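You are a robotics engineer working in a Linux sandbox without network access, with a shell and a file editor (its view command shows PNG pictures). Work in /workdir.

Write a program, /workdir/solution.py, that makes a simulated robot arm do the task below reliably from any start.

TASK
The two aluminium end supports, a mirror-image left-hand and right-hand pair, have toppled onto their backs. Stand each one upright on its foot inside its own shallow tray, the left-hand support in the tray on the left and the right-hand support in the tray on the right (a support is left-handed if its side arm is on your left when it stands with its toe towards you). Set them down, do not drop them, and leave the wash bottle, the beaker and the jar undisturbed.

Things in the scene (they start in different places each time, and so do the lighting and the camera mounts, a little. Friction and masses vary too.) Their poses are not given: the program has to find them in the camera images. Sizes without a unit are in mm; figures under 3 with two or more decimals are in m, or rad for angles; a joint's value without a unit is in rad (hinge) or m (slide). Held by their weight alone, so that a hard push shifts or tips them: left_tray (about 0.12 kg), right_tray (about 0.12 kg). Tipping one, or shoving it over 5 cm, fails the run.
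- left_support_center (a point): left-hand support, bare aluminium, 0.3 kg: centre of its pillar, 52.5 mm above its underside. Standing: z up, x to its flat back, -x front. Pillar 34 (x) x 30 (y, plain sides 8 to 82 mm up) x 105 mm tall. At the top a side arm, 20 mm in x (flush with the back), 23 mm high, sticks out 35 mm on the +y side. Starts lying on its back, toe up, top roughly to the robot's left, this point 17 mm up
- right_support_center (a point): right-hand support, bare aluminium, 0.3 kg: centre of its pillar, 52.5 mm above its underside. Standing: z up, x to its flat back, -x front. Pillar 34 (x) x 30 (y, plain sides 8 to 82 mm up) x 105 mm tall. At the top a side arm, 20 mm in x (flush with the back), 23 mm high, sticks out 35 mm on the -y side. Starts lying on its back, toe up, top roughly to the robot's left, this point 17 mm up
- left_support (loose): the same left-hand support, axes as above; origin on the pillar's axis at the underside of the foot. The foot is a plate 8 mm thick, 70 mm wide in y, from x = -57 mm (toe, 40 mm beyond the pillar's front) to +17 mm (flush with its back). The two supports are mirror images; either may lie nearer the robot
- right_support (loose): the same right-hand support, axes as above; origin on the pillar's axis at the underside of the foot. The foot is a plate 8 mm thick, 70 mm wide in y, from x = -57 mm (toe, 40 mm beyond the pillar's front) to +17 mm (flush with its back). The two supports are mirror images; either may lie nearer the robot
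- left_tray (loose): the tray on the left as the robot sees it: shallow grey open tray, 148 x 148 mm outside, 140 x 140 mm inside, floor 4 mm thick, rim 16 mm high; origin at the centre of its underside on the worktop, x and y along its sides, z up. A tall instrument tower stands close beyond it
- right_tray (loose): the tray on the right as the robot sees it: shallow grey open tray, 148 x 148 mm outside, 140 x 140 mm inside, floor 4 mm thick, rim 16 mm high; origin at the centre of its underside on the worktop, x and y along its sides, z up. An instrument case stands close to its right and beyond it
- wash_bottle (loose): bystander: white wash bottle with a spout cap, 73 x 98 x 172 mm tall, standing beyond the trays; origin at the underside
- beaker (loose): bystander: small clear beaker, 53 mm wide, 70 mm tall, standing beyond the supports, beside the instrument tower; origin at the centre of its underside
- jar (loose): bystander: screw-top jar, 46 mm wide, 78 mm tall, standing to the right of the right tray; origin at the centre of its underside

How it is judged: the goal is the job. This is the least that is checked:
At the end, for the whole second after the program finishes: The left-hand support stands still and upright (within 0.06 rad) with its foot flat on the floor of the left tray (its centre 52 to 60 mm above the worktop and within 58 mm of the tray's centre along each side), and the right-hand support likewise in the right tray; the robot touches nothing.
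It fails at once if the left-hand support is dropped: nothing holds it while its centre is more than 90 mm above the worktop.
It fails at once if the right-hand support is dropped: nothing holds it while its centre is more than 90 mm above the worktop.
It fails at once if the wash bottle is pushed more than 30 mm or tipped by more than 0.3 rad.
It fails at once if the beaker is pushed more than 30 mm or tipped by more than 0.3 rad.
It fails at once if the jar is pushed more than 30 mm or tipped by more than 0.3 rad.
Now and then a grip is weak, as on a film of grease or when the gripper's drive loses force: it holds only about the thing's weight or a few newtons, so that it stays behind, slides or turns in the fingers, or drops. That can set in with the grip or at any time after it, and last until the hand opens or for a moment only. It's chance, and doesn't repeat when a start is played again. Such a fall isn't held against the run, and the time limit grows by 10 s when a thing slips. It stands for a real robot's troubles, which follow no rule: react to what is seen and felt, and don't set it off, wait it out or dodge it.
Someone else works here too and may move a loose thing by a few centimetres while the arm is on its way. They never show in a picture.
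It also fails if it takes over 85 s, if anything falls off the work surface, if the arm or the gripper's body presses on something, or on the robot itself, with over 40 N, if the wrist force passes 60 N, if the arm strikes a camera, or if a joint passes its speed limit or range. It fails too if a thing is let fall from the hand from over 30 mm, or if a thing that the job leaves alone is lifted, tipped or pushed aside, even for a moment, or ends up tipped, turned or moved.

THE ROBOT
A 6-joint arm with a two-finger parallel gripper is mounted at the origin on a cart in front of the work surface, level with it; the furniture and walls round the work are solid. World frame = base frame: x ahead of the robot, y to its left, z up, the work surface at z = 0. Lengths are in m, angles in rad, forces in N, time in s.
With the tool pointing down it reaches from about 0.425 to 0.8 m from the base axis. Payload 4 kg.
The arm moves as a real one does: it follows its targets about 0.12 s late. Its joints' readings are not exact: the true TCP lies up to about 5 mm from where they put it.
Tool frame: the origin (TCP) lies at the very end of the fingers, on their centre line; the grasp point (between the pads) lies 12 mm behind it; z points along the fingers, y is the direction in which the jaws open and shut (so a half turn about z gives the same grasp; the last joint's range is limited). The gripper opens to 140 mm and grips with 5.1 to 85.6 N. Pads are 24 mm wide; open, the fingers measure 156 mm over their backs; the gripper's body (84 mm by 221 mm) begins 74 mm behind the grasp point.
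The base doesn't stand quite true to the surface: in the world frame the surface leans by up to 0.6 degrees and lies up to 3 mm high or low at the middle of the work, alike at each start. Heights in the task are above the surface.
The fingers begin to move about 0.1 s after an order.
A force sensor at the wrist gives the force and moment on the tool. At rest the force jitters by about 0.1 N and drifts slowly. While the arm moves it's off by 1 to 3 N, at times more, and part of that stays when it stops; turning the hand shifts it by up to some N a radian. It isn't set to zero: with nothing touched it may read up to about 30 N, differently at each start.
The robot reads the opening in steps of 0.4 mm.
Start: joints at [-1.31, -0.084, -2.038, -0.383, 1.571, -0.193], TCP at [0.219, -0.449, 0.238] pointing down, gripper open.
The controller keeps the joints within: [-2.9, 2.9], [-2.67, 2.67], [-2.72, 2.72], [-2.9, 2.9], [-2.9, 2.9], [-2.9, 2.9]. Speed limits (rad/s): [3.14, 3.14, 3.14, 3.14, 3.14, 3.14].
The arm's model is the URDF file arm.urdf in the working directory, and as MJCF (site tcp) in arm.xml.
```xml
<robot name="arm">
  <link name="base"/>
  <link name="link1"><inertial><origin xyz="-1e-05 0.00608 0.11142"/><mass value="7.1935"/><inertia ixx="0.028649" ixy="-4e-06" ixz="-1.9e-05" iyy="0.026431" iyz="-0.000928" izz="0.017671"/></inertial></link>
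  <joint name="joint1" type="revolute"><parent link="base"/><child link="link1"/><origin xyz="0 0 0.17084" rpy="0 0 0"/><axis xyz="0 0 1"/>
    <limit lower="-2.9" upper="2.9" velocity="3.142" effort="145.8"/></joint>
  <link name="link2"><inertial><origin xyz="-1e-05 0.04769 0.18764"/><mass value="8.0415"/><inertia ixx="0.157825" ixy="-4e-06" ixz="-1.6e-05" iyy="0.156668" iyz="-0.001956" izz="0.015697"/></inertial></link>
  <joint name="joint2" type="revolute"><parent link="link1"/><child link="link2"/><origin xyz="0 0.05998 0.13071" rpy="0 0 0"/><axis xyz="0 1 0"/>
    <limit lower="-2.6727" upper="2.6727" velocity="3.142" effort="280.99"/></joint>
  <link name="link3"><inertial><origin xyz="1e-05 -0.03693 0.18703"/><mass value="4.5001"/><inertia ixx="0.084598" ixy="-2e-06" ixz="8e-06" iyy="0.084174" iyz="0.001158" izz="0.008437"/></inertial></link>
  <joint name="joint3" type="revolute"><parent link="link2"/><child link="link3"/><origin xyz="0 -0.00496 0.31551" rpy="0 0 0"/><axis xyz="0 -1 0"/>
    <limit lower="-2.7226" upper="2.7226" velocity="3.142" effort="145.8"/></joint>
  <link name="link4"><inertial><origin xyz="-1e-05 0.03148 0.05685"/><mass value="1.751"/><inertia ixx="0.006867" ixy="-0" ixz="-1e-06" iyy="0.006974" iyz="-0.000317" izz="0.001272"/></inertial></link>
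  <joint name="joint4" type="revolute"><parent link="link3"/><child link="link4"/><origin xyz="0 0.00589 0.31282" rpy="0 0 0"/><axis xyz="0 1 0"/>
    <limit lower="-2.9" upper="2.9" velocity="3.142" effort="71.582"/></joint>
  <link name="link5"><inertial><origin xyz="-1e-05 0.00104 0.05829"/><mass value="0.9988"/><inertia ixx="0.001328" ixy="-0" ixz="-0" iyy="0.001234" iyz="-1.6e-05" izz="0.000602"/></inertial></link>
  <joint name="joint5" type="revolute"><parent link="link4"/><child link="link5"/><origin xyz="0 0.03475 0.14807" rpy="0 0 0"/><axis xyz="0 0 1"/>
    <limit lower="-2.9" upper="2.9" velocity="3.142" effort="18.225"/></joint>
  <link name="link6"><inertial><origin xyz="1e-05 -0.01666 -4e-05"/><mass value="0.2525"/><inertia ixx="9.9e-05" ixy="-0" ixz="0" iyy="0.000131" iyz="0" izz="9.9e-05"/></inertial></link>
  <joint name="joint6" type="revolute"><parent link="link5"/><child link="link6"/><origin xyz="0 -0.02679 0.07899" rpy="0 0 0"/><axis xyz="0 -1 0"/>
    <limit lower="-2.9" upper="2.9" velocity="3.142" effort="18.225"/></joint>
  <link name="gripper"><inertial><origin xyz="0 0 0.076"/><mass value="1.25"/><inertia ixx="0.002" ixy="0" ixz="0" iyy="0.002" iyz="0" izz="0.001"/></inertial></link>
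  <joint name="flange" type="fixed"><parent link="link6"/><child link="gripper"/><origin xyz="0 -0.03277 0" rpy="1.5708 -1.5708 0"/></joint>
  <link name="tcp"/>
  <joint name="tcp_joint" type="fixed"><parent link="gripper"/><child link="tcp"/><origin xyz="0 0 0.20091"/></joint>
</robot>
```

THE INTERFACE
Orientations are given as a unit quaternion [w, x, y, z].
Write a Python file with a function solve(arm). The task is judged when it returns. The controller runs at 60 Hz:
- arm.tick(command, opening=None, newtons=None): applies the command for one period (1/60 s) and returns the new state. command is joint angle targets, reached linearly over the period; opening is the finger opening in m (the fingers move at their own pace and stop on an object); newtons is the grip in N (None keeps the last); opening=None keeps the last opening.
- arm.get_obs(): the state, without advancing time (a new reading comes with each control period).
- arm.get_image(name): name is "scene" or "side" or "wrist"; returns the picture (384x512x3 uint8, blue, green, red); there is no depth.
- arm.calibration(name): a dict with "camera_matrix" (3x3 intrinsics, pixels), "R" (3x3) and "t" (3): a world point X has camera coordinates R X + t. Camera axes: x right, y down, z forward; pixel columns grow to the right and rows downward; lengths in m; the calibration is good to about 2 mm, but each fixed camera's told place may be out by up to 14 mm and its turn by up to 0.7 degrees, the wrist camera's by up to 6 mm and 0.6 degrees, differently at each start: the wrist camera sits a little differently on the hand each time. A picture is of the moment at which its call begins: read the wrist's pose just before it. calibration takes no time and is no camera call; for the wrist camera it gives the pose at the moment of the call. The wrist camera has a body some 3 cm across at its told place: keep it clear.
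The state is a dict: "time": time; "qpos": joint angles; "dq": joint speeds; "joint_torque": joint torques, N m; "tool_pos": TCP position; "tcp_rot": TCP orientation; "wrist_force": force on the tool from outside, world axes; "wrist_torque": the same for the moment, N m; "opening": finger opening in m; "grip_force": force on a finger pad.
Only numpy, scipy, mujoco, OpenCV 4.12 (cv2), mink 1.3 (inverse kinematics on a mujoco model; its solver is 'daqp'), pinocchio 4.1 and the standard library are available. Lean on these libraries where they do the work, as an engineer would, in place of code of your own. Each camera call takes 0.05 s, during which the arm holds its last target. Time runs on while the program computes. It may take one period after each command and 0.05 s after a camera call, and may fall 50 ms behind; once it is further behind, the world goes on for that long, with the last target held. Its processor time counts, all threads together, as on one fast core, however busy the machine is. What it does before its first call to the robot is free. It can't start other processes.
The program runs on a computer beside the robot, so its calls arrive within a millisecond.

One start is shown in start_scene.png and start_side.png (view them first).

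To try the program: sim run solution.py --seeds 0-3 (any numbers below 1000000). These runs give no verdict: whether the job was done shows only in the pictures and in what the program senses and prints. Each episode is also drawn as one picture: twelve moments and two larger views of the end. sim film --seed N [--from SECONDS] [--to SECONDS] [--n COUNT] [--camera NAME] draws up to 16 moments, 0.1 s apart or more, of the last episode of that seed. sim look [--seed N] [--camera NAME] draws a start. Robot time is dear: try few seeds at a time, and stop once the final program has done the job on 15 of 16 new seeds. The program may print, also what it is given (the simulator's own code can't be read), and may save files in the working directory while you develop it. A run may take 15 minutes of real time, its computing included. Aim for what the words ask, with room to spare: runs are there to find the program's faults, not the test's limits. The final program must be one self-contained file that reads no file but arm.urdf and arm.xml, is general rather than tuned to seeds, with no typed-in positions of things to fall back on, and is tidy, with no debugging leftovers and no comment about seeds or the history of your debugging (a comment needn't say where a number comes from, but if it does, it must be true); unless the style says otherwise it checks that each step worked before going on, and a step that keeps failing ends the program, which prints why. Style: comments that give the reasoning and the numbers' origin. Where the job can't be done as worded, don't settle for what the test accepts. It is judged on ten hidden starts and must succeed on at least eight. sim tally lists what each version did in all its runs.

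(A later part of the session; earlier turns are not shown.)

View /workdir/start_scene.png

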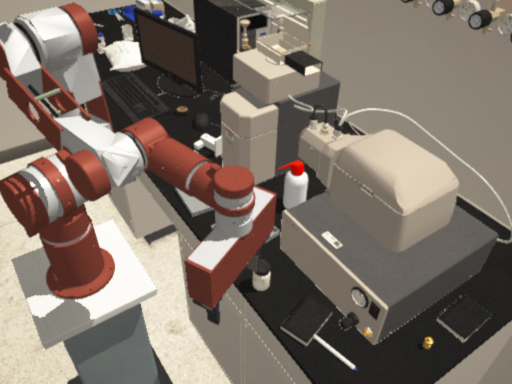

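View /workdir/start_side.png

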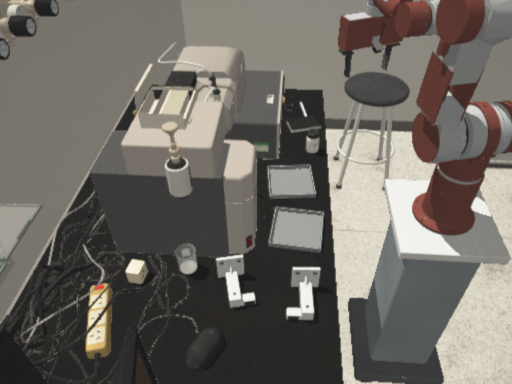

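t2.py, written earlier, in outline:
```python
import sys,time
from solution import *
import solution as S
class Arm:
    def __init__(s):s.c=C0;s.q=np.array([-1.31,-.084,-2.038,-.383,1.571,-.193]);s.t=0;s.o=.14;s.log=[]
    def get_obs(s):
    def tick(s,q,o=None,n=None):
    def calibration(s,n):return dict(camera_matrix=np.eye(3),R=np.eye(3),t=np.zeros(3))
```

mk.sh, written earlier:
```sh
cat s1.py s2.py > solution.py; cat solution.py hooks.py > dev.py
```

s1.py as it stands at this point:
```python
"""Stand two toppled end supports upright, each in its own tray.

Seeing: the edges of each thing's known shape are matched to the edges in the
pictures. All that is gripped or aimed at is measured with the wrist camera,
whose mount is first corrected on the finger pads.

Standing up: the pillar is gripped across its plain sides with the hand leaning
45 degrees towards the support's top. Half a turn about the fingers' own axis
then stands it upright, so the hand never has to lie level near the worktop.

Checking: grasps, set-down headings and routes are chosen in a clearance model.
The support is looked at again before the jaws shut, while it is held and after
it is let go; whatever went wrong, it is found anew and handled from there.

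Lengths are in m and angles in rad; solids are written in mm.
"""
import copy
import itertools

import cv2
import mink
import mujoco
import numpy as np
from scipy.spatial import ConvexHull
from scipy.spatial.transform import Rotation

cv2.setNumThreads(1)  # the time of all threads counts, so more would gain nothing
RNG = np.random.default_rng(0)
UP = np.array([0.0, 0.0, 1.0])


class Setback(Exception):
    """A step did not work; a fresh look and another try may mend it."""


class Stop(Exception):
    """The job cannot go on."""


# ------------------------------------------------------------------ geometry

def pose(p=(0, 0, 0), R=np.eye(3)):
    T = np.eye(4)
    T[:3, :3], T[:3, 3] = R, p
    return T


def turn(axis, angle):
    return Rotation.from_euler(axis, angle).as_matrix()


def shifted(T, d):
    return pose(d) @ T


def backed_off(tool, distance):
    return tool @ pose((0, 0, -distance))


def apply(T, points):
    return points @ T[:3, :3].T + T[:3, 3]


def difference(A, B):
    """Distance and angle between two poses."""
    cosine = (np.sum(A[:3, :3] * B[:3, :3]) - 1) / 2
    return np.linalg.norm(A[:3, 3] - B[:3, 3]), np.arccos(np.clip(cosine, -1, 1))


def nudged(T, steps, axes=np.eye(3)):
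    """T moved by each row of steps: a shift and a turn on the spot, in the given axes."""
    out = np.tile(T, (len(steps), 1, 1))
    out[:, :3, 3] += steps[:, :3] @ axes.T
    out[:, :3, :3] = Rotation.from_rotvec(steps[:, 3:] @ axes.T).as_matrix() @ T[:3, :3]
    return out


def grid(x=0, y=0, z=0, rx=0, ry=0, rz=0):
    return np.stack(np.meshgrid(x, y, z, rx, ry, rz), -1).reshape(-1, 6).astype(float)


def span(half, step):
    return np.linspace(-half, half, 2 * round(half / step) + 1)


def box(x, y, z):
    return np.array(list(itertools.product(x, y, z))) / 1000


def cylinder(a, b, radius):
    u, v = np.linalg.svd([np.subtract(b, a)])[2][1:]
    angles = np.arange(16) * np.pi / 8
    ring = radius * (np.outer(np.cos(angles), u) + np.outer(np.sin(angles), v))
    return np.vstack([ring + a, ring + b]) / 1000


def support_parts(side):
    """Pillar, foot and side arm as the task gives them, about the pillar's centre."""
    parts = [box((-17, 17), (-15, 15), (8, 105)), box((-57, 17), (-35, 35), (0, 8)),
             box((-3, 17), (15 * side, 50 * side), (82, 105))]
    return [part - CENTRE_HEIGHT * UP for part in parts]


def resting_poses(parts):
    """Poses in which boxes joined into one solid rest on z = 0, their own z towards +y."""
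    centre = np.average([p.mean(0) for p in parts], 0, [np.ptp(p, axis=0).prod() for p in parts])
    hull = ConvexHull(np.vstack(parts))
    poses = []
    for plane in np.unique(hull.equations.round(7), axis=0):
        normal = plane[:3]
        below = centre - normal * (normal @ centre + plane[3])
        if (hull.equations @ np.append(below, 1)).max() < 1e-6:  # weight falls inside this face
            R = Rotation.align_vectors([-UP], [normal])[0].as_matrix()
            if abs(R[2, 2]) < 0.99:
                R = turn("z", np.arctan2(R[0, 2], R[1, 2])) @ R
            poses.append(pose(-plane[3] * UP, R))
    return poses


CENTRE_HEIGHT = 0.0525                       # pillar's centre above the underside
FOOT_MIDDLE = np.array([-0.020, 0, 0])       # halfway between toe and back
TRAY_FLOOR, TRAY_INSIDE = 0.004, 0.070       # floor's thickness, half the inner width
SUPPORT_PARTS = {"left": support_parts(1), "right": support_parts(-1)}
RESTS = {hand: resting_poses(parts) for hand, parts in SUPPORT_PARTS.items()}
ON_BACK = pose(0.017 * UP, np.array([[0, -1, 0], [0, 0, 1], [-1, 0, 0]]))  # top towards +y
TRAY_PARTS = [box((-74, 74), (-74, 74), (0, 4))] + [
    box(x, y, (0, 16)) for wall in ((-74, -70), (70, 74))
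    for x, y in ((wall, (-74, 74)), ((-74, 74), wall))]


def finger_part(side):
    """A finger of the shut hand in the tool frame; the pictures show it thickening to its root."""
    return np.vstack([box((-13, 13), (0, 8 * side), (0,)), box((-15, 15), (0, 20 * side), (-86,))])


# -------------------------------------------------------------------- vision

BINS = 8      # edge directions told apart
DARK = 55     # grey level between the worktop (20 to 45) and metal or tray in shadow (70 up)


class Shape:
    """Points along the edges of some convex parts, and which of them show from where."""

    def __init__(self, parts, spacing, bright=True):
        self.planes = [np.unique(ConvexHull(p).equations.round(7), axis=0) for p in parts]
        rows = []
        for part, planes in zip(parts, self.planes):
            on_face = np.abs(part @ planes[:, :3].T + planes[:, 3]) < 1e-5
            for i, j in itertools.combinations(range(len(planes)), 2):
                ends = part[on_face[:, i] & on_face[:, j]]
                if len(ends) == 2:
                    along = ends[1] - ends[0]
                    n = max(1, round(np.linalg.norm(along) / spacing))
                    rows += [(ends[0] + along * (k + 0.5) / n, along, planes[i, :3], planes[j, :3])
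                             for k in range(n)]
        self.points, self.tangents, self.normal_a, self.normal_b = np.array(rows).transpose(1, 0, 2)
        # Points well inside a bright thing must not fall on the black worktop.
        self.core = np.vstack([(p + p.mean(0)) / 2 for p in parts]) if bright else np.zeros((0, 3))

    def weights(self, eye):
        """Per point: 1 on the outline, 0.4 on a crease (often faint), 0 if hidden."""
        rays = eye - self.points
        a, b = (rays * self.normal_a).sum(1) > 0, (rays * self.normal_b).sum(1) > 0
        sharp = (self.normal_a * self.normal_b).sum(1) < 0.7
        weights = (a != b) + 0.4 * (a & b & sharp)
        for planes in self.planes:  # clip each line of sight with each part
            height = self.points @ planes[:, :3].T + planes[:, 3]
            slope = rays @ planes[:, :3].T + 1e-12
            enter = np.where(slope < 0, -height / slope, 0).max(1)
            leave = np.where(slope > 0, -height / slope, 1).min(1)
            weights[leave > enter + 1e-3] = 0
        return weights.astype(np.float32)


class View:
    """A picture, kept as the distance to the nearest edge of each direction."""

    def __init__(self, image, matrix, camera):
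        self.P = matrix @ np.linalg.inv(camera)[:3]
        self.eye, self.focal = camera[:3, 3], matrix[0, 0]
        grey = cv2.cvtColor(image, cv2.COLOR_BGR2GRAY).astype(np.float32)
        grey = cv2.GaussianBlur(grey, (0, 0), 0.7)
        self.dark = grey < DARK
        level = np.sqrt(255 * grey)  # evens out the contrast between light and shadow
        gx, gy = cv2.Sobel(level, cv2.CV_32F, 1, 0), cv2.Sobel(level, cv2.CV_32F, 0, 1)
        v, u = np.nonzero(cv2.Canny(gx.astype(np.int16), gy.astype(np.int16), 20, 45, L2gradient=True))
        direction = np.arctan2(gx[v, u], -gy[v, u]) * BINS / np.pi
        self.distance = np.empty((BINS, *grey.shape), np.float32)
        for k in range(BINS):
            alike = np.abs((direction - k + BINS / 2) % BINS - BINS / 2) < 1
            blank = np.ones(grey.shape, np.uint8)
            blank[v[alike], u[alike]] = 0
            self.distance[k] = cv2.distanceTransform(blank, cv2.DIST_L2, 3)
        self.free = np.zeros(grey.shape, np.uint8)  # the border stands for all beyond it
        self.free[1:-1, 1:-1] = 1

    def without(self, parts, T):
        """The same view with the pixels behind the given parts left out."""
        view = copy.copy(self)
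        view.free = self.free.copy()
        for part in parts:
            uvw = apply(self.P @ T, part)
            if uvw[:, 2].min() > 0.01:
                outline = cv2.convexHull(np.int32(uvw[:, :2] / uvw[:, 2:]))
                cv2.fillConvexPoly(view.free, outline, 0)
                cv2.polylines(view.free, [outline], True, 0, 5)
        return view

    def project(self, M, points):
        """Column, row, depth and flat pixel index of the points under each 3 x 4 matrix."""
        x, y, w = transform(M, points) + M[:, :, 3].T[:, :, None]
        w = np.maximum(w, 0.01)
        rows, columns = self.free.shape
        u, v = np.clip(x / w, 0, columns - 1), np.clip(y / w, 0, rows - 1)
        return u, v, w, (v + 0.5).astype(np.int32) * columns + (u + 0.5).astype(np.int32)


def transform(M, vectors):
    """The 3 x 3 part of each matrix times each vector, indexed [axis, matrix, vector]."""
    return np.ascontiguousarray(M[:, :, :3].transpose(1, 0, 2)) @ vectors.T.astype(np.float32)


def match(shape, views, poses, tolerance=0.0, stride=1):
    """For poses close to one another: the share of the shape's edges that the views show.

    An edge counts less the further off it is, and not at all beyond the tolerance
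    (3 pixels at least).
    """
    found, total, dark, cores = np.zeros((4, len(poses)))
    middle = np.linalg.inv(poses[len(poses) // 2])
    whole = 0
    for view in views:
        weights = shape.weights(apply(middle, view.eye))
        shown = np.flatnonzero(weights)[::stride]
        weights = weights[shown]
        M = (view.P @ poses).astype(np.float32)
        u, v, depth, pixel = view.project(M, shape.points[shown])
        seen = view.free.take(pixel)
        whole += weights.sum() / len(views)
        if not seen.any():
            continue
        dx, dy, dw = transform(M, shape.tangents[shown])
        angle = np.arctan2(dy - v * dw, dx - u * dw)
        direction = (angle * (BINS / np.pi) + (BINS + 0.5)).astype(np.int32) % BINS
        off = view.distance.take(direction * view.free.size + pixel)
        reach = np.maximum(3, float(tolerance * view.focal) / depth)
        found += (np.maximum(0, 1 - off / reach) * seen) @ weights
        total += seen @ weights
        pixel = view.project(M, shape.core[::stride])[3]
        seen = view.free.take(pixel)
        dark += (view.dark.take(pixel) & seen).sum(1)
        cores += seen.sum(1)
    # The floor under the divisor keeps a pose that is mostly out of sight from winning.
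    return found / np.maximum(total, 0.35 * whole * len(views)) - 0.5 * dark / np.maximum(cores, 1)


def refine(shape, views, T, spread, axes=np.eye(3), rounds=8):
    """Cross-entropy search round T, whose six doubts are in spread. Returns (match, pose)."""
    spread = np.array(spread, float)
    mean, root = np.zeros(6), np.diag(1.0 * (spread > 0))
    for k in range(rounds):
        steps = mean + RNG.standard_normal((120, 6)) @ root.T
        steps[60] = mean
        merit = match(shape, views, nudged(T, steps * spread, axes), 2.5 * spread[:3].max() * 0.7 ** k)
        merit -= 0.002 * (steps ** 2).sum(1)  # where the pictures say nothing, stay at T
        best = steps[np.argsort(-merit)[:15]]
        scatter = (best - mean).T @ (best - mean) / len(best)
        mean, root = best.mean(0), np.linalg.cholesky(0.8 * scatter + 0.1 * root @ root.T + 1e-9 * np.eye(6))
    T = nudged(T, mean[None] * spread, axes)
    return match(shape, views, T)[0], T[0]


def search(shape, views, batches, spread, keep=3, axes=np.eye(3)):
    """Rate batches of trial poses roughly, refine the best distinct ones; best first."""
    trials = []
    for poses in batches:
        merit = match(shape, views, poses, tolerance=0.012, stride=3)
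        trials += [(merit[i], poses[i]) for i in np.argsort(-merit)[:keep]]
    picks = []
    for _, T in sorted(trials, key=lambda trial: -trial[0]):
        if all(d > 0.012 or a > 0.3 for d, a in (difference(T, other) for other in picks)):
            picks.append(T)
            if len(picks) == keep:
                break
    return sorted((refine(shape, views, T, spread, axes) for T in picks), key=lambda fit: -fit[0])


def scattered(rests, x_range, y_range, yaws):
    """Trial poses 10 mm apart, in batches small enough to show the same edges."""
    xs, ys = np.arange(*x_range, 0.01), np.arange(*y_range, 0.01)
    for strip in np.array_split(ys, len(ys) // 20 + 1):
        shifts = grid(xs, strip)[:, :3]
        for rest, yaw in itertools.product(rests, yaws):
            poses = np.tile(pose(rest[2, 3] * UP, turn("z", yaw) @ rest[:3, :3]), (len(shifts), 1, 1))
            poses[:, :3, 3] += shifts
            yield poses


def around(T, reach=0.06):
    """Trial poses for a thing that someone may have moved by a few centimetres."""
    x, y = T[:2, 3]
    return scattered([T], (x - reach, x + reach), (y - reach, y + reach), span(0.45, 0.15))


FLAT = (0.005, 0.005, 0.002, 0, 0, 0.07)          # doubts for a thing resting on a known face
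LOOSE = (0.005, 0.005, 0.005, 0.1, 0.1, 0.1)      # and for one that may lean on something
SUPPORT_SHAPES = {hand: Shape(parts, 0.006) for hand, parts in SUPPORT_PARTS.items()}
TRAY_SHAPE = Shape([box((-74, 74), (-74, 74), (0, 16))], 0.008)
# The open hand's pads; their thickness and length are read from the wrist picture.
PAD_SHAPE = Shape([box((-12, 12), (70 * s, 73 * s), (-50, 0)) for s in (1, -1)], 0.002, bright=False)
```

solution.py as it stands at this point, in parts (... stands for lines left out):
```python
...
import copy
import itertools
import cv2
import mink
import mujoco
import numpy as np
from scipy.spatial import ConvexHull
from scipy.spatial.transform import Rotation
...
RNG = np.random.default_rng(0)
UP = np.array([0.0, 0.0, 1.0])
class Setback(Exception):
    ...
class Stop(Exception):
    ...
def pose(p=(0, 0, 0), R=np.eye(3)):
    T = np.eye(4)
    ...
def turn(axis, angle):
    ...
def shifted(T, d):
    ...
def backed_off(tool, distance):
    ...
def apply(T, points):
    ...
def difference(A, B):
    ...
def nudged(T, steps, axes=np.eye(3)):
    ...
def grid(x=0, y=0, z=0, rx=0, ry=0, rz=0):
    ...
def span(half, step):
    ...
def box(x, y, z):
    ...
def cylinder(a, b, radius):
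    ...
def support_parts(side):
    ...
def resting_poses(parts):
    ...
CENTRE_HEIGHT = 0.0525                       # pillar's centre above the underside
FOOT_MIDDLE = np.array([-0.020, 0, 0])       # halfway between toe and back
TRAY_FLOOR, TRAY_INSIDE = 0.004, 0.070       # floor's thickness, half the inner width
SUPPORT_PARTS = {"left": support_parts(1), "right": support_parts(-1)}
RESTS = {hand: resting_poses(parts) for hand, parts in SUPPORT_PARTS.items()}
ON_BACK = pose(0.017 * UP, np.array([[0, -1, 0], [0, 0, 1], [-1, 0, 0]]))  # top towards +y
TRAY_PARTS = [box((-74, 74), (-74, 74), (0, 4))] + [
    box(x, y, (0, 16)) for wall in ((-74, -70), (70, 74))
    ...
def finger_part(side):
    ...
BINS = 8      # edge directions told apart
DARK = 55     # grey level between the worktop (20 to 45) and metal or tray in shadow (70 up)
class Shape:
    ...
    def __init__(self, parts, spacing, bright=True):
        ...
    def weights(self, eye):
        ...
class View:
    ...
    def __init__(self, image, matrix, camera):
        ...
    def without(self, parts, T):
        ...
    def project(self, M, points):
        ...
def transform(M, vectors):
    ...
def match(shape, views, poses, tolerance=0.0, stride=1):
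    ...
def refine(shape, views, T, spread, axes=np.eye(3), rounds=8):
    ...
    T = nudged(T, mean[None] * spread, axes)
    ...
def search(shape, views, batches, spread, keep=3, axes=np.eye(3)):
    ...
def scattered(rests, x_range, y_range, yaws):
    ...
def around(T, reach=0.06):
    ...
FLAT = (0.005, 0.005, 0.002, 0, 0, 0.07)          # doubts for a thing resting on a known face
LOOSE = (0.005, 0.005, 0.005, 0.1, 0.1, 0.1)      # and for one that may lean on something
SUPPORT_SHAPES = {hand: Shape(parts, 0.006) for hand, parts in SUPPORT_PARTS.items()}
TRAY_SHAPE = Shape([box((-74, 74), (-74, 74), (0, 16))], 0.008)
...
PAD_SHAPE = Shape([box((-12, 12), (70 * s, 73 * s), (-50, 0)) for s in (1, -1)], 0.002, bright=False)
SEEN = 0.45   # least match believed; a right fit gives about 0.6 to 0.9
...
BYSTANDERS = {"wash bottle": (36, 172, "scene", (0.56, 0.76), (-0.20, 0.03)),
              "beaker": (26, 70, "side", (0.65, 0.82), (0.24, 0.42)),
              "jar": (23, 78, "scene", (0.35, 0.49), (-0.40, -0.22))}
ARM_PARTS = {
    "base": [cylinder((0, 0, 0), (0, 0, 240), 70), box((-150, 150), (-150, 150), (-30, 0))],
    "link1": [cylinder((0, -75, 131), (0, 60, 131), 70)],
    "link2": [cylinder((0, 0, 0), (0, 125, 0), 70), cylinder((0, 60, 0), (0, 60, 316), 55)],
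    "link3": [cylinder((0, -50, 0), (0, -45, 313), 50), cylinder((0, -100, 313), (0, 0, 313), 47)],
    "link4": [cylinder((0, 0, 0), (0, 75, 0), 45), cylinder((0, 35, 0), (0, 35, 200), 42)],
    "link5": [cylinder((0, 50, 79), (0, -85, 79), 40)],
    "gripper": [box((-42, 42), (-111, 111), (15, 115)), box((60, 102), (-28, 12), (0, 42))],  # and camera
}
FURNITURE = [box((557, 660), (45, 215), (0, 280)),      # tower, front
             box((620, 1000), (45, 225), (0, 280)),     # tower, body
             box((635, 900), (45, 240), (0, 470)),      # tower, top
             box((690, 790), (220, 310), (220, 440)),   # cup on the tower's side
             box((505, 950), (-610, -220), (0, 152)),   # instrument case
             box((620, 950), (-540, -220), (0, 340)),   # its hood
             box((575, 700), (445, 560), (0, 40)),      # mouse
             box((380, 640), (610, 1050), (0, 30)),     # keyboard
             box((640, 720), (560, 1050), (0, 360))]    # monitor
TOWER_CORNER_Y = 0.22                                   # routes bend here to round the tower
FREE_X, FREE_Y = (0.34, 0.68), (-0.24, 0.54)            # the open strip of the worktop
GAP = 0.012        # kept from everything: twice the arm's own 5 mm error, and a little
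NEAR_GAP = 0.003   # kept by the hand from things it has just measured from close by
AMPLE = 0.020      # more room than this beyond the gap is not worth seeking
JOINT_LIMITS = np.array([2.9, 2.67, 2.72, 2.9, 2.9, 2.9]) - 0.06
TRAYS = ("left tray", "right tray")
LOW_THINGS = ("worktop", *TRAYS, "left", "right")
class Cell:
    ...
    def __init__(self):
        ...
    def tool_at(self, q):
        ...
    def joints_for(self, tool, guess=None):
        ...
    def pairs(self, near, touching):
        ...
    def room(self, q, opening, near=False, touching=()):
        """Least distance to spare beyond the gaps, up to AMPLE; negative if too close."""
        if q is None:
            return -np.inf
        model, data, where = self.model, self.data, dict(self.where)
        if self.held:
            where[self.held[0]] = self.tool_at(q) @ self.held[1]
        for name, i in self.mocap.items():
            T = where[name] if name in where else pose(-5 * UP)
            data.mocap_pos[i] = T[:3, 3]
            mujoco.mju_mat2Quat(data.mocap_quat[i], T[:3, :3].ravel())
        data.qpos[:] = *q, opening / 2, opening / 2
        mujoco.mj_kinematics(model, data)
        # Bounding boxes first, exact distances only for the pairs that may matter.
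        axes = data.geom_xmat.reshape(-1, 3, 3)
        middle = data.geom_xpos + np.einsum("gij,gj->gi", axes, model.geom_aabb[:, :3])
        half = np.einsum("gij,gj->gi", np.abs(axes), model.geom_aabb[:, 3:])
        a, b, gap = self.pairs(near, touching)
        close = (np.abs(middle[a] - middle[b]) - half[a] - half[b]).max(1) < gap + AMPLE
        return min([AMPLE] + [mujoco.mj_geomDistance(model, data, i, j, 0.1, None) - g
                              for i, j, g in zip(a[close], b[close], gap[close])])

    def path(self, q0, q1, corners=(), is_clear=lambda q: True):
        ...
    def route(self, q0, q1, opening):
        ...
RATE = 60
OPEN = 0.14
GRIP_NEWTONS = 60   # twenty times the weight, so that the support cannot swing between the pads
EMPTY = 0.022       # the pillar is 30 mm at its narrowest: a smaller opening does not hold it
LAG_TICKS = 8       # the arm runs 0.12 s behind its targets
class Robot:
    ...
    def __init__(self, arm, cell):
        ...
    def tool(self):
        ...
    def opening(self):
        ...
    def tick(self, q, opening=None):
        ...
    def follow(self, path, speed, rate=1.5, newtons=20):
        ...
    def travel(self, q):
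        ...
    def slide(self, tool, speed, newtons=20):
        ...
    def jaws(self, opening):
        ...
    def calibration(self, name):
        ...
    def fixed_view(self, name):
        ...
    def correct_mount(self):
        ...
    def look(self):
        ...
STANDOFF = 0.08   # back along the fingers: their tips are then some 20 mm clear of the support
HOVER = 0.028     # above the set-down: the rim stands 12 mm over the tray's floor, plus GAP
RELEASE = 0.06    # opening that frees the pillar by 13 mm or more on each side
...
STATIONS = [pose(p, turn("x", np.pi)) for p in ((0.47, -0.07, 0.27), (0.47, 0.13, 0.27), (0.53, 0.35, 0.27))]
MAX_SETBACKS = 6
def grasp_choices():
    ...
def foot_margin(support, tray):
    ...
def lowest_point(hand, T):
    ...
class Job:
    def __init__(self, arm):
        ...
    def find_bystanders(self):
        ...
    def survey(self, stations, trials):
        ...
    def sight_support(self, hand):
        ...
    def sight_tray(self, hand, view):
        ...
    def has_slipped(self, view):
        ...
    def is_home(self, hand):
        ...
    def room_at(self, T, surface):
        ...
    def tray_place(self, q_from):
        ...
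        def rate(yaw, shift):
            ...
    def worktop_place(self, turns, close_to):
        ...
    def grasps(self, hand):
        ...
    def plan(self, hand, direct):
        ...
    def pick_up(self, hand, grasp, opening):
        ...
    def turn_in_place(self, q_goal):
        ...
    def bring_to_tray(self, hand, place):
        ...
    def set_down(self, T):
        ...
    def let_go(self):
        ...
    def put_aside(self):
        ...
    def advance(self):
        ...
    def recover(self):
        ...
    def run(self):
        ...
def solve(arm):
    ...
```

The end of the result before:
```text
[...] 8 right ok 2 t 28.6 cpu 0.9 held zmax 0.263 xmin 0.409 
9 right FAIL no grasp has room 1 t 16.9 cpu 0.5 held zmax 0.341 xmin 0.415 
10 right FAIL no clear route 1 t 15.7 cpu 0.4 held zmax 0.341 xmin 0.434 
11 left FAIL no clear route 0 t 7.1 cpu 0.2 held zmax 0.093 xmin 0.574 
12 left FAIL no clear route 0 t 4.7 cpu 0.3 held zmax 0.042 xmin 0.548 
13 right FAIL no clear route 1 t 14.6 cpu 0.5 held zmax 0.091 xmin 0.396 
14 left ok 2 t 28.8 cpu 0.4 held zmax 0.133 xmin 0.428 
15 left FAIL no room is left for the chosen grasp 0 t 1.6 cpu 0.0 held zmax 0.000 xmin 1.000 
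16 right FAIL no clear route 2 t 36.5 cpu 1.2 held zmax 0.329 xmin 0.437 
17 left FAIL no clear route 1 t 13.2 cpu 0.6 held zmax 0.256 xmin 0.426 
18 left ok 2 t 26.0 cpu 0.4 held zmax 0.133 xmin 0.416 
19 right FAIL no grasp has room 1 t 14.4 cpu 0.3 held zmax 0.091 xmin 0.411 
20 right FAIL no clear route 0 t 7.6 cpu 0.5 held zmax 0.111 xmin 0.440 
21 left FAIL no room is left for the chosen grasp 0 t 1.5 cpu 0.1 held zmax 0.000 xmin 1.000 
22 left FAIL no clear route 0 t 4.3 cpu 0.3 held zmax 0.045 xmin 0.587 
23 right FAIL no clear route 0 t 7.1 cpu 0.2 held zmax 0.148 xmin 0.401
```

```bash
cd /workdir; cat > t3.py <<'E'
import sys;sys.argv=['',0,0]
from t2 import *
from scipy.optimize import nnls
f=mujoco.mj_geomDistance;N=[0,0]
def verts(m,d,i):
    k=m.geom_dataid[i];v=m.mesh_vert[m.mesh_vertadr[k]:][:m.mesh_vertnum[k]];return v@d.geom_xmat[i].reshape(3,3).T+d.geom_xpos[i]
def g(m,d,i,j,*a):
    r=f(m,d,i,j,*a);N[0]+=1
    if r<.012:
        D=(verts(m,d,i)[:,None]-verts(m,d,j)).reshape(-1,3);w,_=nnls(np.vstack([D.T,100*np.ones(len(D))]),[0,0,0,100.]);e=np.linalg.norm(w@D)
        if abs(e-max(r,0))>.001:
            N[1]+=1
            if N[1]<15:print('  ',C0.owner[i],C0.owner[j],r,e)
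    return r
mujoco.mj_geomDistance=g
for s in (0,2,15,21):trial(s,False)
print(N,C0.model.opt.ccd_tolerance,C0.model.opt.ccd_iterations)
E
OPENBLAS_NUM_THREADS=1 python3 t3.py
```

```text
   gripper furniture 0.0 0.030662222858057257
   gripper right 0.0 0.02688738651415001
   finger a worktop 0.0 0.007322318353083154
   finger b worktop 0.0 0.007322318999696927
   gripper furniture 0.0 0.030662222858057257
   gripper right 0.0 0.02688738651415001
   finger b worktop 0.0 0.007322318354850191
   finger a right 0.0 0.014782697429964034
   gripper link3 0.0 0.0748359540569022
   gripper link3 0.0 0.0748359540569022
   gripper beaker 0.0 0.036687352031524116
   gripper beaker 0.0 0.036687352031524116
   gripper furniture 0.0 0.013752386461735076
   finger a worktop 0.0 0.02276347540190514
0 left FAIL no grasp has room 1 t 13.5 cpu 0.3 held zmax 0.111 xmin 0.415 
2 left FAIL no clear route 0 t 4.4 cpu 0.2 held zmax 0.043 xmin 0.584 
15 left FAIL no room is left for the chosen grasp 0 t 1.6 cpu 0.1 held zmax 0.000 xmin 1.000 
21 left FAIL no room is left for the chosen grasp 0 t 1.5 cpu 0.1 held zmax 0.000 xmin 1.000 
[5736, 264] 1e-06 35
```

```bash
cd /workdir; python3 - <<'E'
s=open('s1.py').read()
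s=s.replace("from scipy.spatial import ConvexHull","from scipy.optimize import nnls\nfrom scipy.spatial import ConvexHull")
open('s1.py','w').write(s)
s=open('s2.py').read()
s=s.replace('''        return min([AMPLE] + [mujoco.mj_geomDistance(model, data, i, j, 0.1, None) - g
                              for i, j, g in zip(a[close], b[close], gap[close])])
''','''        return min([AMPLE] + [self.distance(i, j) - g for i, j, g in zip(a[close], b[close], gap[close])])

    def distance(self, i, j):
        distance = mujoco.mj_geomDistance(self.model, self.data, i, j, 0.1, None)
        if distance != 0:
            return distance
        # MuJoCo at times answers exactly 0 for solids well apart. Their distance is then found as
        # the shortest weighted mean of the differences between their corners.
        spans = (self.corners(i)[:, None] - self.corners(j)).reshape(-1, 3)
        return nnls(np.vstack([spans.T, np.full(len(spans), 100)]), [0, 0, 0, 100])[1]

    def corners(self, geom):
        mesh = self.model.mesh(self.model.geom_dataid[geom])
        points = self.model.mesh_vert[mesh.vertadr[0]:][:mesh.vertnum[0]]
        return points @ self.data.geom_xmat[geom].reshape(3, 3).T + self.data.geom_xpos[geom]
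''')
open('s2.py','w').write(s)
E
sh mk.sh; export OPENBLAS_NUM_THREADS=1; sed -i 's/if r<.012:/if r!=0 and r<.09:/' t3.py; python3 t3.py; python3 t2.py 0 30;  python3 t2.py 0 40 w
```

```text
0 left ok 2 t 26.9 cpu 1.1 held zmax 0.321 xmin 0.415 
2 left ok 2 t 28.4 cpu 0.5 held zmax 0.131 xmin 0.395 
15 left ok 2 t 26.0 cpu 0.4 held zmax 0.113 xmin 0.413 
21 left ok 2 t 29.0 cpu 0.6 held zmax 0.133 xmin 0.398 
[15344, 0] 1e-06 35
0 left ok 2 t 26.9 cpu 0.6 held zmax 0.321 xmin 0.415 
1 right FAIL no clear route 1 t 13.4 cpu 0.3 held zmax 0.091 xmin 0.407 
2 left ok 2 t 28.4 cpu 0.3 held zmax 0.131 xmin 0.395 
3 right ok 2 t 28.5 cpu 0.3 held zmax 0.091 xmin 0.395 
4 left FAIL no clear route 0 t 5.2 cpu 0.2 held zmax 0.042 xmin 0.604 
5 right ok 2 t 28.0 cpu 0.3 held zmax 0.091 xmin 0.398 
6 right ok 2 t 28.1 cpu 0.3 held zmax 0.114 xmin 0.404 
7 right ok 2 t 27.7 cpu 0.3 held zmax 0.093 xmin 0.429 
8 right ok 2 t 27.7 cpu 0.3 held zmax 0.093 xmin 0.409 
9 right FAIL no grasp has room 1 t 13.5 cpu 0.2 held zmax 0.091 xmin 0.433 
10 right ok 2 t 28.2 cpu 0.3 held zmax 0.091 xmin 0.424 
11 left ok 2 t 29.3 cpu 0.4 held zmax 0.133 xmin 0.399 
12 left ok 2 t 26.4 cpu 0.3 held zmax 0.115 xmin 0.400 
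13 right ok 2 t 28.9 cpu 0.3 held zmax 0.095 xmin 0.396 
14 left ok 2 t 27.1 cpu 0.7 held zmax 0.322 xmin 0.428 
15 left ok 2 t 26.0 cpu 0.3 held zmax 0.113 xmin 0.413 
16 right ok 2 t 28.6 cpu 0.3 held zmax 0.114 xmin 0.437 
17 left ok 2 t 25.7 cpu 0.4 held zmax 0.116 xmin 0.412 
18 left ok 2 t 25.8 cpu 0.3 held zmax 0.113 xmin 0.416 
19 right FAIL no clear route 1 t 14.4 cpu 0.6 held zmax 0.091 xmin 0.414 
20 right FAIL no clear route 1 t 13.9 cpu 0.5 held zmax 0.091 xmin 0.440 
21 left ok 2 t 29.0 cpu 0.4 held zmax 0.133 xmin 0.398 
22 left FAIL no clear route 1 t 22.8 cpu 0.5 held zmax 0.220 xmin 0.432 
23 right FAIL no grasp has room 1 t 13.9 cpu 0.2 held zmax 0.091 xmin 0.402 
24 right ok 2 t 28.7 cpu 0.3 held zmax 0.093 xmin 0.399 
25 right ok 2 t 26.4 cpu 0.3 held zmax 0.095 xmin 0.412 
26 left ok 2 t 28.9 cpu 0.3 held zmax 0.133 xmin 0.396 
27 right ok 2 t 27.9 cpu 0.3 held zmax 0.091 xmin 0.405 
28 left ok 2 t 25.9 cpu 0.3 held zmax 0.113 xmin 0.412 
29 right FAIL no clear route 1 t 18.8 cpu 0.3 held zmax 0.091 xmin 0.407 
0 left FAIL no grasp has room 0 t 0.0 cpu 0.0 held zmax 0.000 xmin 1.000 (np.int64(4), array([0.451, 0.076, 0.006]), -2.9)
1 right ok 1 t 13.1 cpu 0.1 held zmax 0.091 xmin 0.459 (np.int64(5), array([0.493, 0.302, 0.   ]), 1.8)
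2 left ok 1 t 12.9 cpu 0.1 held zmax 0.093 xmin 0.424 (np.int64(0), array([0.521, 0.377, 0.   ]), 1.1)
3 right ok 0 t 0.0 cpu 0.0 held zmax 0.000 xmin 1.000 (np.int64(2), array([0.416, 0.074, 0.006]), 0.5)
4 left FAIL no grasp has room 0 t 0.0 cpu 0.1 held zmax 0.000 xmin 1.000 (np.int64(5), array([0.471, 0.091, 0.006]), 1.8)
5 right ok 0 t 0.0 cpu 0.0 held zmax 0.000 xmin 1.000 (np.int64(2), array([0.462, 0.108, 0.006]), 3.0)
6 right ok 1 t 12.4 cpu 0.2 held zmax 0.213 xmin 0.413 (np.int64(4), array([0.445, 0.081, 0.006]), 3.0)
7 right ok 2 t 22.9 cpu 0.2 held zmax 0.095 xmin 0.445 (np.int64(0), array([0.509, 0.38 , 0.   ]), -0.3)
8 right ok 0 t 0.0 cpu 0.0 held zmax 0.000 xmin 1.000 (np.int64(2), array([0.431, 0.119, 0.006]), -1.9)
9 right ok 2 t 26.7 cpu 0.3 held zmax 0.227 xmin 0.451 (np.int64(5), array([0.467, 0.077, 0.006]), 2.1)
10 right ok 1 t 10.4 cpu 0.1 held zmax 0.090 xmin 0.434 (np.int64(4), array([0.472, 0.072, 0.006]), 1.6)
11 left ok 2 t 21.8 cpu 0.2 held zmax 0.095 xmin 0.415 (np.int64(0), array([0.546, 0.35 , 0.   ]), -1.4)
12 left ok 2 t 23.7 cpu 0.2 held zmax 0.106 xmin 0.406 (np.int64(4), array([0.493, 0.332, 0.   ]), -1.5)
13 right FAIL no grasp has room 0 t 0.0 cpu 0.0 held zmax 0.000 xmin 1.000 (np.int64(4), array([0.466, 0.111, 0.006]), -0.4)
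14 left ok 1 t 12.9 cpu 0.1 held zmax 0.106 xmin 0.452 (np.int64(4), array([0.501, 0.311, 0.   ]), 1.5)
15 left ok 2 t 25.1 cpu 0.3 held zmax 0.106 xmin 0.440 (np.int64(4), array([0.562, 0.325, 0.   ]), 2.8)
16 right ok 2 t 24.3 cpu 0.2 held zmax 0.091 xmin 0.416 (np.int64(5), array([0.447, 0.086, 0.006]), 1.2)
17 left ok 0 t 0.0 cpu 0.0 held zmax 0.000 xmin 1.000 (np.int64(2), array([0.465, 0.07 , 0.006]), 3.1)
18 left ok 1 t 11.3 cpu 0.2 held zmax 0.149 xmin 0.411 (np.int64(4), array([0.436, 0.103, 0.006]), 2.4)
19 right ok 1 t 11.1 cpu 0.1 held zmax 0.086 xmin 0.419 (np.int64(4), array([0.437, 0.116, 0.006]), 0.7)
20 right ok 2 t 22.8 cpu 0.2 held zmax 0.095 xmin 0.425 (np.int64(0), array([0.549, 0.363, 0.   ]), -2.7)
21 left ok 0 t 0.0 cpu 0.0 held zmax 0.000 xmin 1.000 (np.int64(2), array([0.461, 0.096, 0.006]), -1.8)
22 left FAIL no grasp has room 0 t 0.0 cpu 0.0 held zmax 0.000 xmin 1.000 (np.int64(5), array([0.548, 0.328, 0.   ]), -1.1)
23 right ok 1 t 13.3 cpu 0.1 held zmax 0.110 xmin 0.477 (np.int64(1), array([0.482, 0.339, 0.   ]), -0.3)
24 right FAIL no grasp has room 0 t 0.0 cpu 0.1 held zmax 0.000 xmin 1.000 (np.int64(5), array([0.431, 0.084, 0.006]), -2.9)
25 right ok 1 t 13.3 cpu 0.1 held zmax 0.091 xmin 0.431 (np.int64(5), array([0.507, 0.344, 0.   ]), 1.8)
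26 left ok 1 t 13.8 cpu 0.2 held zmax 0.236 xmin 0.461 (np.int64(4), array([0.461, 0.34 , 0.   ]), 0.1)
27 right ok 1 t 13.8 cpu 0.2 held zmax 0.095 xmin 0.450 (np.int64(0), array([0.477, 0.358, 0.   ]), 2.6)
28 left FAIL no grasp has room 0 t 0.0 cpu 0.0 held zmax 0.000 xmin 1.000 (np.int64(5), array([0.465, 0.113, 0.006]), -2.7)
29 right ok 2 t 24.0 cpu 0.3 held zmax 0.266 xmin 0.393 (np.int64(1), array([0.413, 0.09 , 0.006]), 2.3)
30 left FAIL no grasp has room 0 t 0.0 cpu 0.1 held zmax 0.000 xmin 1.000 (np.int64(1), array([0.543, 0.345, 0.   ]), -0.7)
31 left ok 2 t 23.2 cpu 0.2 held zmax 0.093 xmin 0.435 (np.int64(0), array([0.437, 0.316, 0.   ]), -1.8)
32 right ok 2 t 26.8 cpu 0.3 held zmax 0.221 xmin 0.424 (np.int64(5), array([0.508, 0.327, 0.   ]), 2.6)
33 right FAIL no clear route 0 t 0.0 cpu 0.1 held zmax 0.000 xmin 1.000 (np.int64(4), array([0.544, 0.362, 0.   ]), -1.0)
34 left ok 2 t 25.1 cpu 0.3 held zmax 0.227 xmin 0.406 (np.int64(5), array([0.41 , 0.112, 0.006]), -2.0)
35 left ok 1 t 11.6 cpu 0.1 held zmax 0.091 xmin 0.427 (np.int64(2), array([0.427, 0.293, 0.   ]), -0.9)
36 right ok 1 t 12.4 cpu 0.1 held zmax 0.091 xmin 0.418 (np.int64(2), array([0.465, 0.308, 0.   ]), 2.7)
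37 left FAIL no grasp has room 0 t 0.0 cpu 0.1 held zmax 0.000 xmin 1.000 (np.int64(5), array([0.456, 0.1  , 0.006]), -2.3)
38 right ok 1 t 13.2 cpu 0.1 held zmax 0.091 xmin 0.455 (np.int64(5), array([0.504, 0.326, 0.   ]), 1.1)
39 right ok 2 t 23.6 cpu 0.2 held zmax 0.095 xmin 0.437 (np.int64(0), array([0.497, 0.341, 0.   ]), -1.7)
```

```bash
cd /workdir; cat > t3.py <<'E'
import sys;A=sys.argv[1:];sys.argv=['',0,0]
from t2 import *
from collections import Counter
cnt=Counter();fd=Cell.distance
def d(s,i,j):
    r=fd(s,i,j)
    if r<.011:cnt[s.owner[i]+str(i),s.owner[j]+str(j)]+=1
    return r
Cell.distance=d
fr=Cell.route
def r(s,q0,q1,o):
    cnt.clear();p=fr(s,q0,q1,o)
    if p is None or max(s.tool_at(q)[2,3] for q in p)>.2 and s.held:print('  route',p is None,q0,q1,s.tool_at(q0)[:3,3],s.tool_at(q1)[:3,3],s.tool_at(q1)[:3,2],cnt.most_common(4))
    return p
Cell.route=r
fp=Job.plan
def pl(s,h,dr):
    cnt.clear();p=fp(s,h,dr);print('  plan',h,dr,s.where[h][:3,3],s.where[h][:3,2],s.where[h+' tray'][:3,3],(p[0][:3,2],p[2][0][:2,0]) if p else cnt.most_common(6));return p
Job.plan=pl
for s in A:trial(abs(int(s)),s[0]=='-')
E
export OPENBLAS_NUM_THREADS=1;python3 t3.py 0 1 4 9 14 19 20 22 23 29
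```

```text
  plan right True [0.599 0.3   0.017] [-0.336  0.942  0.   ] [ 0.411 -0.104  0.   ] (array([ 0.707,  0.   , -0.707]), array([ 0.174, -0.985]))
  route True [ 0.57   0.93  -1.384 -0.522  0.811 -1.255] [ 0.557  0.885 -1.175 -0.131  0.855  2.088] [0.603 0.287 0.045] [0.603 0.287 0.091] [ 0.123 -0.696 -0.707] [(('right28', 'furniture16'), 16), (('gripper8', 'furniture17'), 4)]
  route True [ 0.57   0.93  -1.384 -0.522  0.811 -1.255] [ 0.557  0.854 -1.161 -0.086  0.855  2.088] [0.603 0.287 0.045] [0.603 0.287 0.111] [ 0.123 -0.696 -0.707] [(('right28', 'furniture16'), 16), (('gripper8', 'furniture17'), 6)]
  route True [ 0.57   0.93  -1.384 -0.522  0.811 -1.255] [ 0.557  0.825 -1.143 -0.04   0.855  2.088] [0.603 0.287 0.045] [0.603 0.287 0.131] [ 0.123 -0.696 -0.707] [(('right28', 'furniture16'), 16), (('gripper8', 'furniture17'), 2)]
  route False [ 0.57   0.93  -1.384 -0.522  0.811 -1.255] [-0.102  0.917 -2.532 -2.144  0.823  1.189] [0.603 0.287 0.045] [ 0.415 -0.125  0.071] [ 0.123 -0.696 -0.707] [(('right28', 'furniture14'), 52), (('right27', 'furniture14'), 12), (('finger a10', 'furniture14'), 8), (('finger b11', 'furniture14'), 8)]
  plan left True [0.426 0.303 0.017] [-0.391  0.921  0.   ] [0.451 0.076 0.   ] (array([ 0.707,  0.   , -0.707]), array([ 0.643, -0.766]))
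0 left ok 2 t 26.9 cpu 0.6 held zmax 0.321 xmin 0.415 
  plan right True [0.41  0.303 0.017] [0.276 0.961 0.   ] [ 0.476 -0.129  0.   ] (array([ 0.707,  0.   , -0.707]), array([ 0.643, -0.766]))
  plan left True [0.595 0.338 0.017] [0.053 0.999 0.   ] [0.443 0.117 0.   ] (array([ 0.94 ,  0.   , -0.342]), array([ 0.342, -0.94 ]))
  route True [-0.171  1.226 -2.431 -2.738  1.097  0.539] [ 0.509  0.845 -1.169 -0.252  1.277 -0.981] [ 0.453 -0.102  0.09 ] [0.596 0.356 0.089] [-0.018 -0.342 -0.94 ] [(('gripper8', 'furniture14'), 25), (('gripper9', 'furniture14'), 7), (('finger a10', 'furniture14'), 6), (('gripper8', 'furniture15'), 1)]
1 right FAIL no clear route 1 t 13.4 cpu 0.3 held zmax 0.091 xmin 0.407 
  plan right True [0.604 0.333 0.017] [-0.023  1.     0.   ] [ 0.416 -0.115  0.   ] (array([ 0.94 ,  0.   , -0.342]), array([-0., -1.]))
  route True [ 0.47   0.884 -1.299 -0.456  1.257 -1.099] [ 0.027  0.94  -2.404 -1.7    0.35   1.649] [0.604 0.324 0.042] [ 0.416 -0.138  0.075] [-0.    -0.94  -0.342] [(('gripper8', 'furniture17'), 52), (('gripper8', 'left25'), 6), (('gripper8', 'furniture14'), 4), (('finger b11', 'left25'), 4)]
4 left FAIL no clear route 0 t 5.2 cpu 0.2 held zmax 0.042 xmin 0.604 
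  plan right True [0.436 0.272 0.017] [-0.028  1.     0.   ] [ 0.464 -0.109  0.   ] (array([ 0.707,  0.   , -0.707]), array([ 0.5  , -0.866]))
  plan left True [0.579 0.305 0.017] [0.291 0.957 0.   ] [0.467 0.077 0.   ] [(('finger a10', 'worktop23'), 16), (('finger b11', 'worktop23'), 16), (('gripper8', 'beaker41'), 12), (('gripper8', 'furniture15'), 8), (('gripper8', 'furniture16'), 8), (('gripper9', 'furniture14'), 4)]
  plan left False [0.579 0.305 0.017] [0.291 0.957 0.   ] [0.467 0.077 0.   ] [(('finger a10', 'worktop23'), 16), (('finger b11', 'worktop23'), 16), (('gripper8', 'beaker41'), 12), (('gripper8', 'furniture15'), 8), (('gripper8', 'furniture16'), 8), (('gripper9', 'furniture14'), 4)]
9 right FAIL no grasp has room 1 t 13.5 cpu 0.2 held zmax 0.091 xmin 0.433 
  plan right True [0.595 0.304 0.017] [-0.184  0.983  0.   ] [ 0.47  -0.113  0.   ] (array([ 0.707,  0.   , -0.707]), array([ 0.5  , -0.866]))
  route True [ 0.567  0.954 -1.214 -0.241  0.855 -1.054] [ 0.587  0.816 -1.573 -0.755  0.787  1.66 ] [0.597 0.291 0.045] [0.597 0.291 0.091] [ 0.354 -0.612 -0.707] [(('gripper8', 'furniture17'), 8), (('right28', 'furniture16'), 7), (('right27', 'furniture16'), 1)]
  route True [ 0.567  0.954 -1.214 -0.241  0.855 -1.054] [ 0.587  0.77  -1.574 -0.71   0.787  1.66 ] [0.597 0.291 0.045] [0.597 0.291 0.111] [ 0.354 -0.612 -0.707] [(('gripper8', 'furniture17'), 10), (('right28', 'furniture16'), 6)]
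  route True [ 0.567  0.954 -1.214 -0.241  0.855 -1.054] [ 0.587  0.727 -1.57  -0.663  0.787  1.66 ] [0.597 0.291 0.045] [0.597 0.291 0.131] [ 0.354 -0.612 -0.707] [(('gripper8', 'furniture17'), 8), (('right28', 'furniture16'), 8)]
  route False [ 0.567  0.954 -1.214 -0.241  0.855 -1.054] [-0.174  1.158 -2.317 -2.476  0.998  0.701] [0.597 0.291 0.045] [ 0.48  -0.131  0.071] [ 0.354 -0.612 -0.707] [(('right28', 'furniture14'), 52), (('right27', 'furniture14'), 11), (('right28', 'furniture15'), 9), (('gripper8', 'furniture16'), 8)]
  plan left True [0.426 0.298 0.017] [-0.129  0.992  0.   ] [0.464 0.082 0.   ] (array([ 0.707,  0.   , -0.707]), array([ 0.766, -0.643]))
14 left ok 2 t 27.1 cpu 0.7 held zmax 0.322 xmin 0.428 
  plan right True [0.417 0.289 0.017] [-0.378  0.926  0.   ] [ 0.414 -0.129  0.   ] (array([ 0.707,  0.   , -0.707]), array([-0., -1.]))
  plan left True [0.606 0.331 0.017] [-0.007  1.     0.   ] [0.437 0.116 0.   ] (array([ 0.94 ,  0.   , -0.342]), array([ 0.342, -0.94 ]))
  route True [-0.012  0.481 -2.532 -1.454  0.785  1.554] [ 0.498  0.847 -1.183 -0.289  1.264 -1.054] [ 0.414 -0.093  0.09 ] [0.606 0.349 0.089] [ 0.002 -0.342 -0.94 ] [(('gripper8', 'furniture14'), 42), (('gripper8', 'furniture17'), 20), (('finger a10', 'furniture14'), 1), (('gripper8', 'furniture16'), 1)]
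19 right FAIL no clear route 1 t 14.4 cpu 0.6 held zmax 0.091 xmin 0.414 
  plan right True [0.439 0.312 0.017] [-0.037  0.999  0.   ] [ 0.447 -0.125  0.   ] (array([ 0.707,  0.   , -0.707]), array([ 0.342, -0.94 ]))
  plan left True [0.588 0.319 0.017] [0.074 0.997 0.   ] [0.428 0.088 0.   ] (array([ 0.94 ,  0.   , -0.342]), array([ 0.174, -0.985]))
  route True [-0.036  0.924 -2.53  -2.243  0.856  1.051] [ 0.489  0.8   -1.251 -0.288  1.277 -0.979] [ 0.434 -0.091  0.09 ] [0.59  0.337 0.089] [-0.025 -0.341 -0.94 ] [(('gripper8', 'furniture14'), 36), (('gripper8', 'furniture17'), 22), (('gripper9', 'furniture14'), 3), (('finger a10', 'furniture14'), 3)]
20 right FAIL no clear route 1 t 13.9 cpu 0.4 held zmax 0.091 xmin 0.440 
  plan right True [0.586 0.304 0.017] [-0.058  0.998  0.   ] [ 0.456 -0.122  0.   ] (array([ 0.707,  0.   , -0.707]), array([ 0.342, -0.94 ]))
  plan left True [0.432 0.273 0.017] [-0.116  0.993  0.   ] [0.434 0.072 0.   ] (array([ 0.707,  0.   , -0.707]), array([0.342, 0.94 ]))
  route False [ 0.662  0.609 -1.774 -0.334  0.922 -0.861] [-0.024  0.864 -2.563 -2.165  2.305 -1.127] [0.433 0.26  0.045] [0.433 0.26  0.091] [ 0.242  0.664 -0.707] [(('gripper8', 'furniture14'), 11)]
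  route False [ 0.662  0.609 -1.774 -0.334  0.922 -0.861] [-0.024  0.864 -2.563 -2.165  2.305 -1.127] [0.433 0.26  0.045] [0.433 0.26  0.091] [ 0.242  0.664 -0.707] [(('gripper8', 'furniture14'), 11)]
  route True [-0.024  0.864 -2.563 -2.165  2.305 -1.127] [-0.463  0.397 -2.658 -1.37   2.35  -1.732] [0.433 0.26  0.091] [0.441 0.091 0.071] [ 0.242  0.664 -0.707] []
22 left FAIL no clear route 1 t 22.8 cpu 0.5 held zmax 0.220 xmin 0.432 
  plan right True [0.401 0.313 0.017] [-0.053  0.999  0.   ] [ 0.418 -0.112  0.   ] (array([ 0.707,  0.   , -0.707]), array([ 0.174, -0.985]))
  plan left True [0.575 0.324 0.017] [0.249 0.968 0.   ] [0.455 0.098 0.   ] [(('finger a10', 'worktop23'), 16), (('finger b11', 'worktop23'), 16), (('link57', 'furniture22'), 8), (('gripper8', 'furniture17'), 4), (('gripper9', 'furniture14'), 4), (('link57', 'furniture14'), 4)]
  plan left False [0.575 0.324 0.017] [0.249 0.968 0.   ] [0.455 0.098 0.   ] [(('finger a10', 'worktop23'), 16), (('finger b11', 'worktop23'), 16), (('link57', 'furniture22'), 8), (('gripper8', 'furniture17'), 4), (('gripper9', 'furniture14'), 4), (('link57', 'furniture14'), 4)]
23 right FAIL no grasp has room 1 t 13.9 cpu 0.2 held zmax 0.091 xmin 0.402 
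  plan right True [0.409 0.271 0.017] [0.121 0.993 0.   ] [ 0.429 -0.139  0.   ] (array([ 0.707,  0.   , -0.707]), array([ 0.174, -0.985]))
  plan left True [0.597 0.343 0.017] [-0.423  0.906  0.   ] [0.413 0.09  0.   ] (array([ 0.819,  0.   , -0.574]), array([0., 1.]))
  route True [ 0.58   0.924 -1.393 -0.647  0.967 -1.397] [-0.467  0.191 -2.4   -0.449  2.391 -2.292] [0.602 0.332 0.043] [0.413 0.112 0.073] [ 0.     0.819 -0.574] [(('left25', 'furniture14'), 37), (('gripper8', 'furniture14'), 36), (('gripper8', 'furniture16'), 36), (('gripper8', 'furniture15'), 18)]
29 right FAIL no clear route 1 t 18.8 cpu 0.3 held zmax 0.091 xmin 0.407
```

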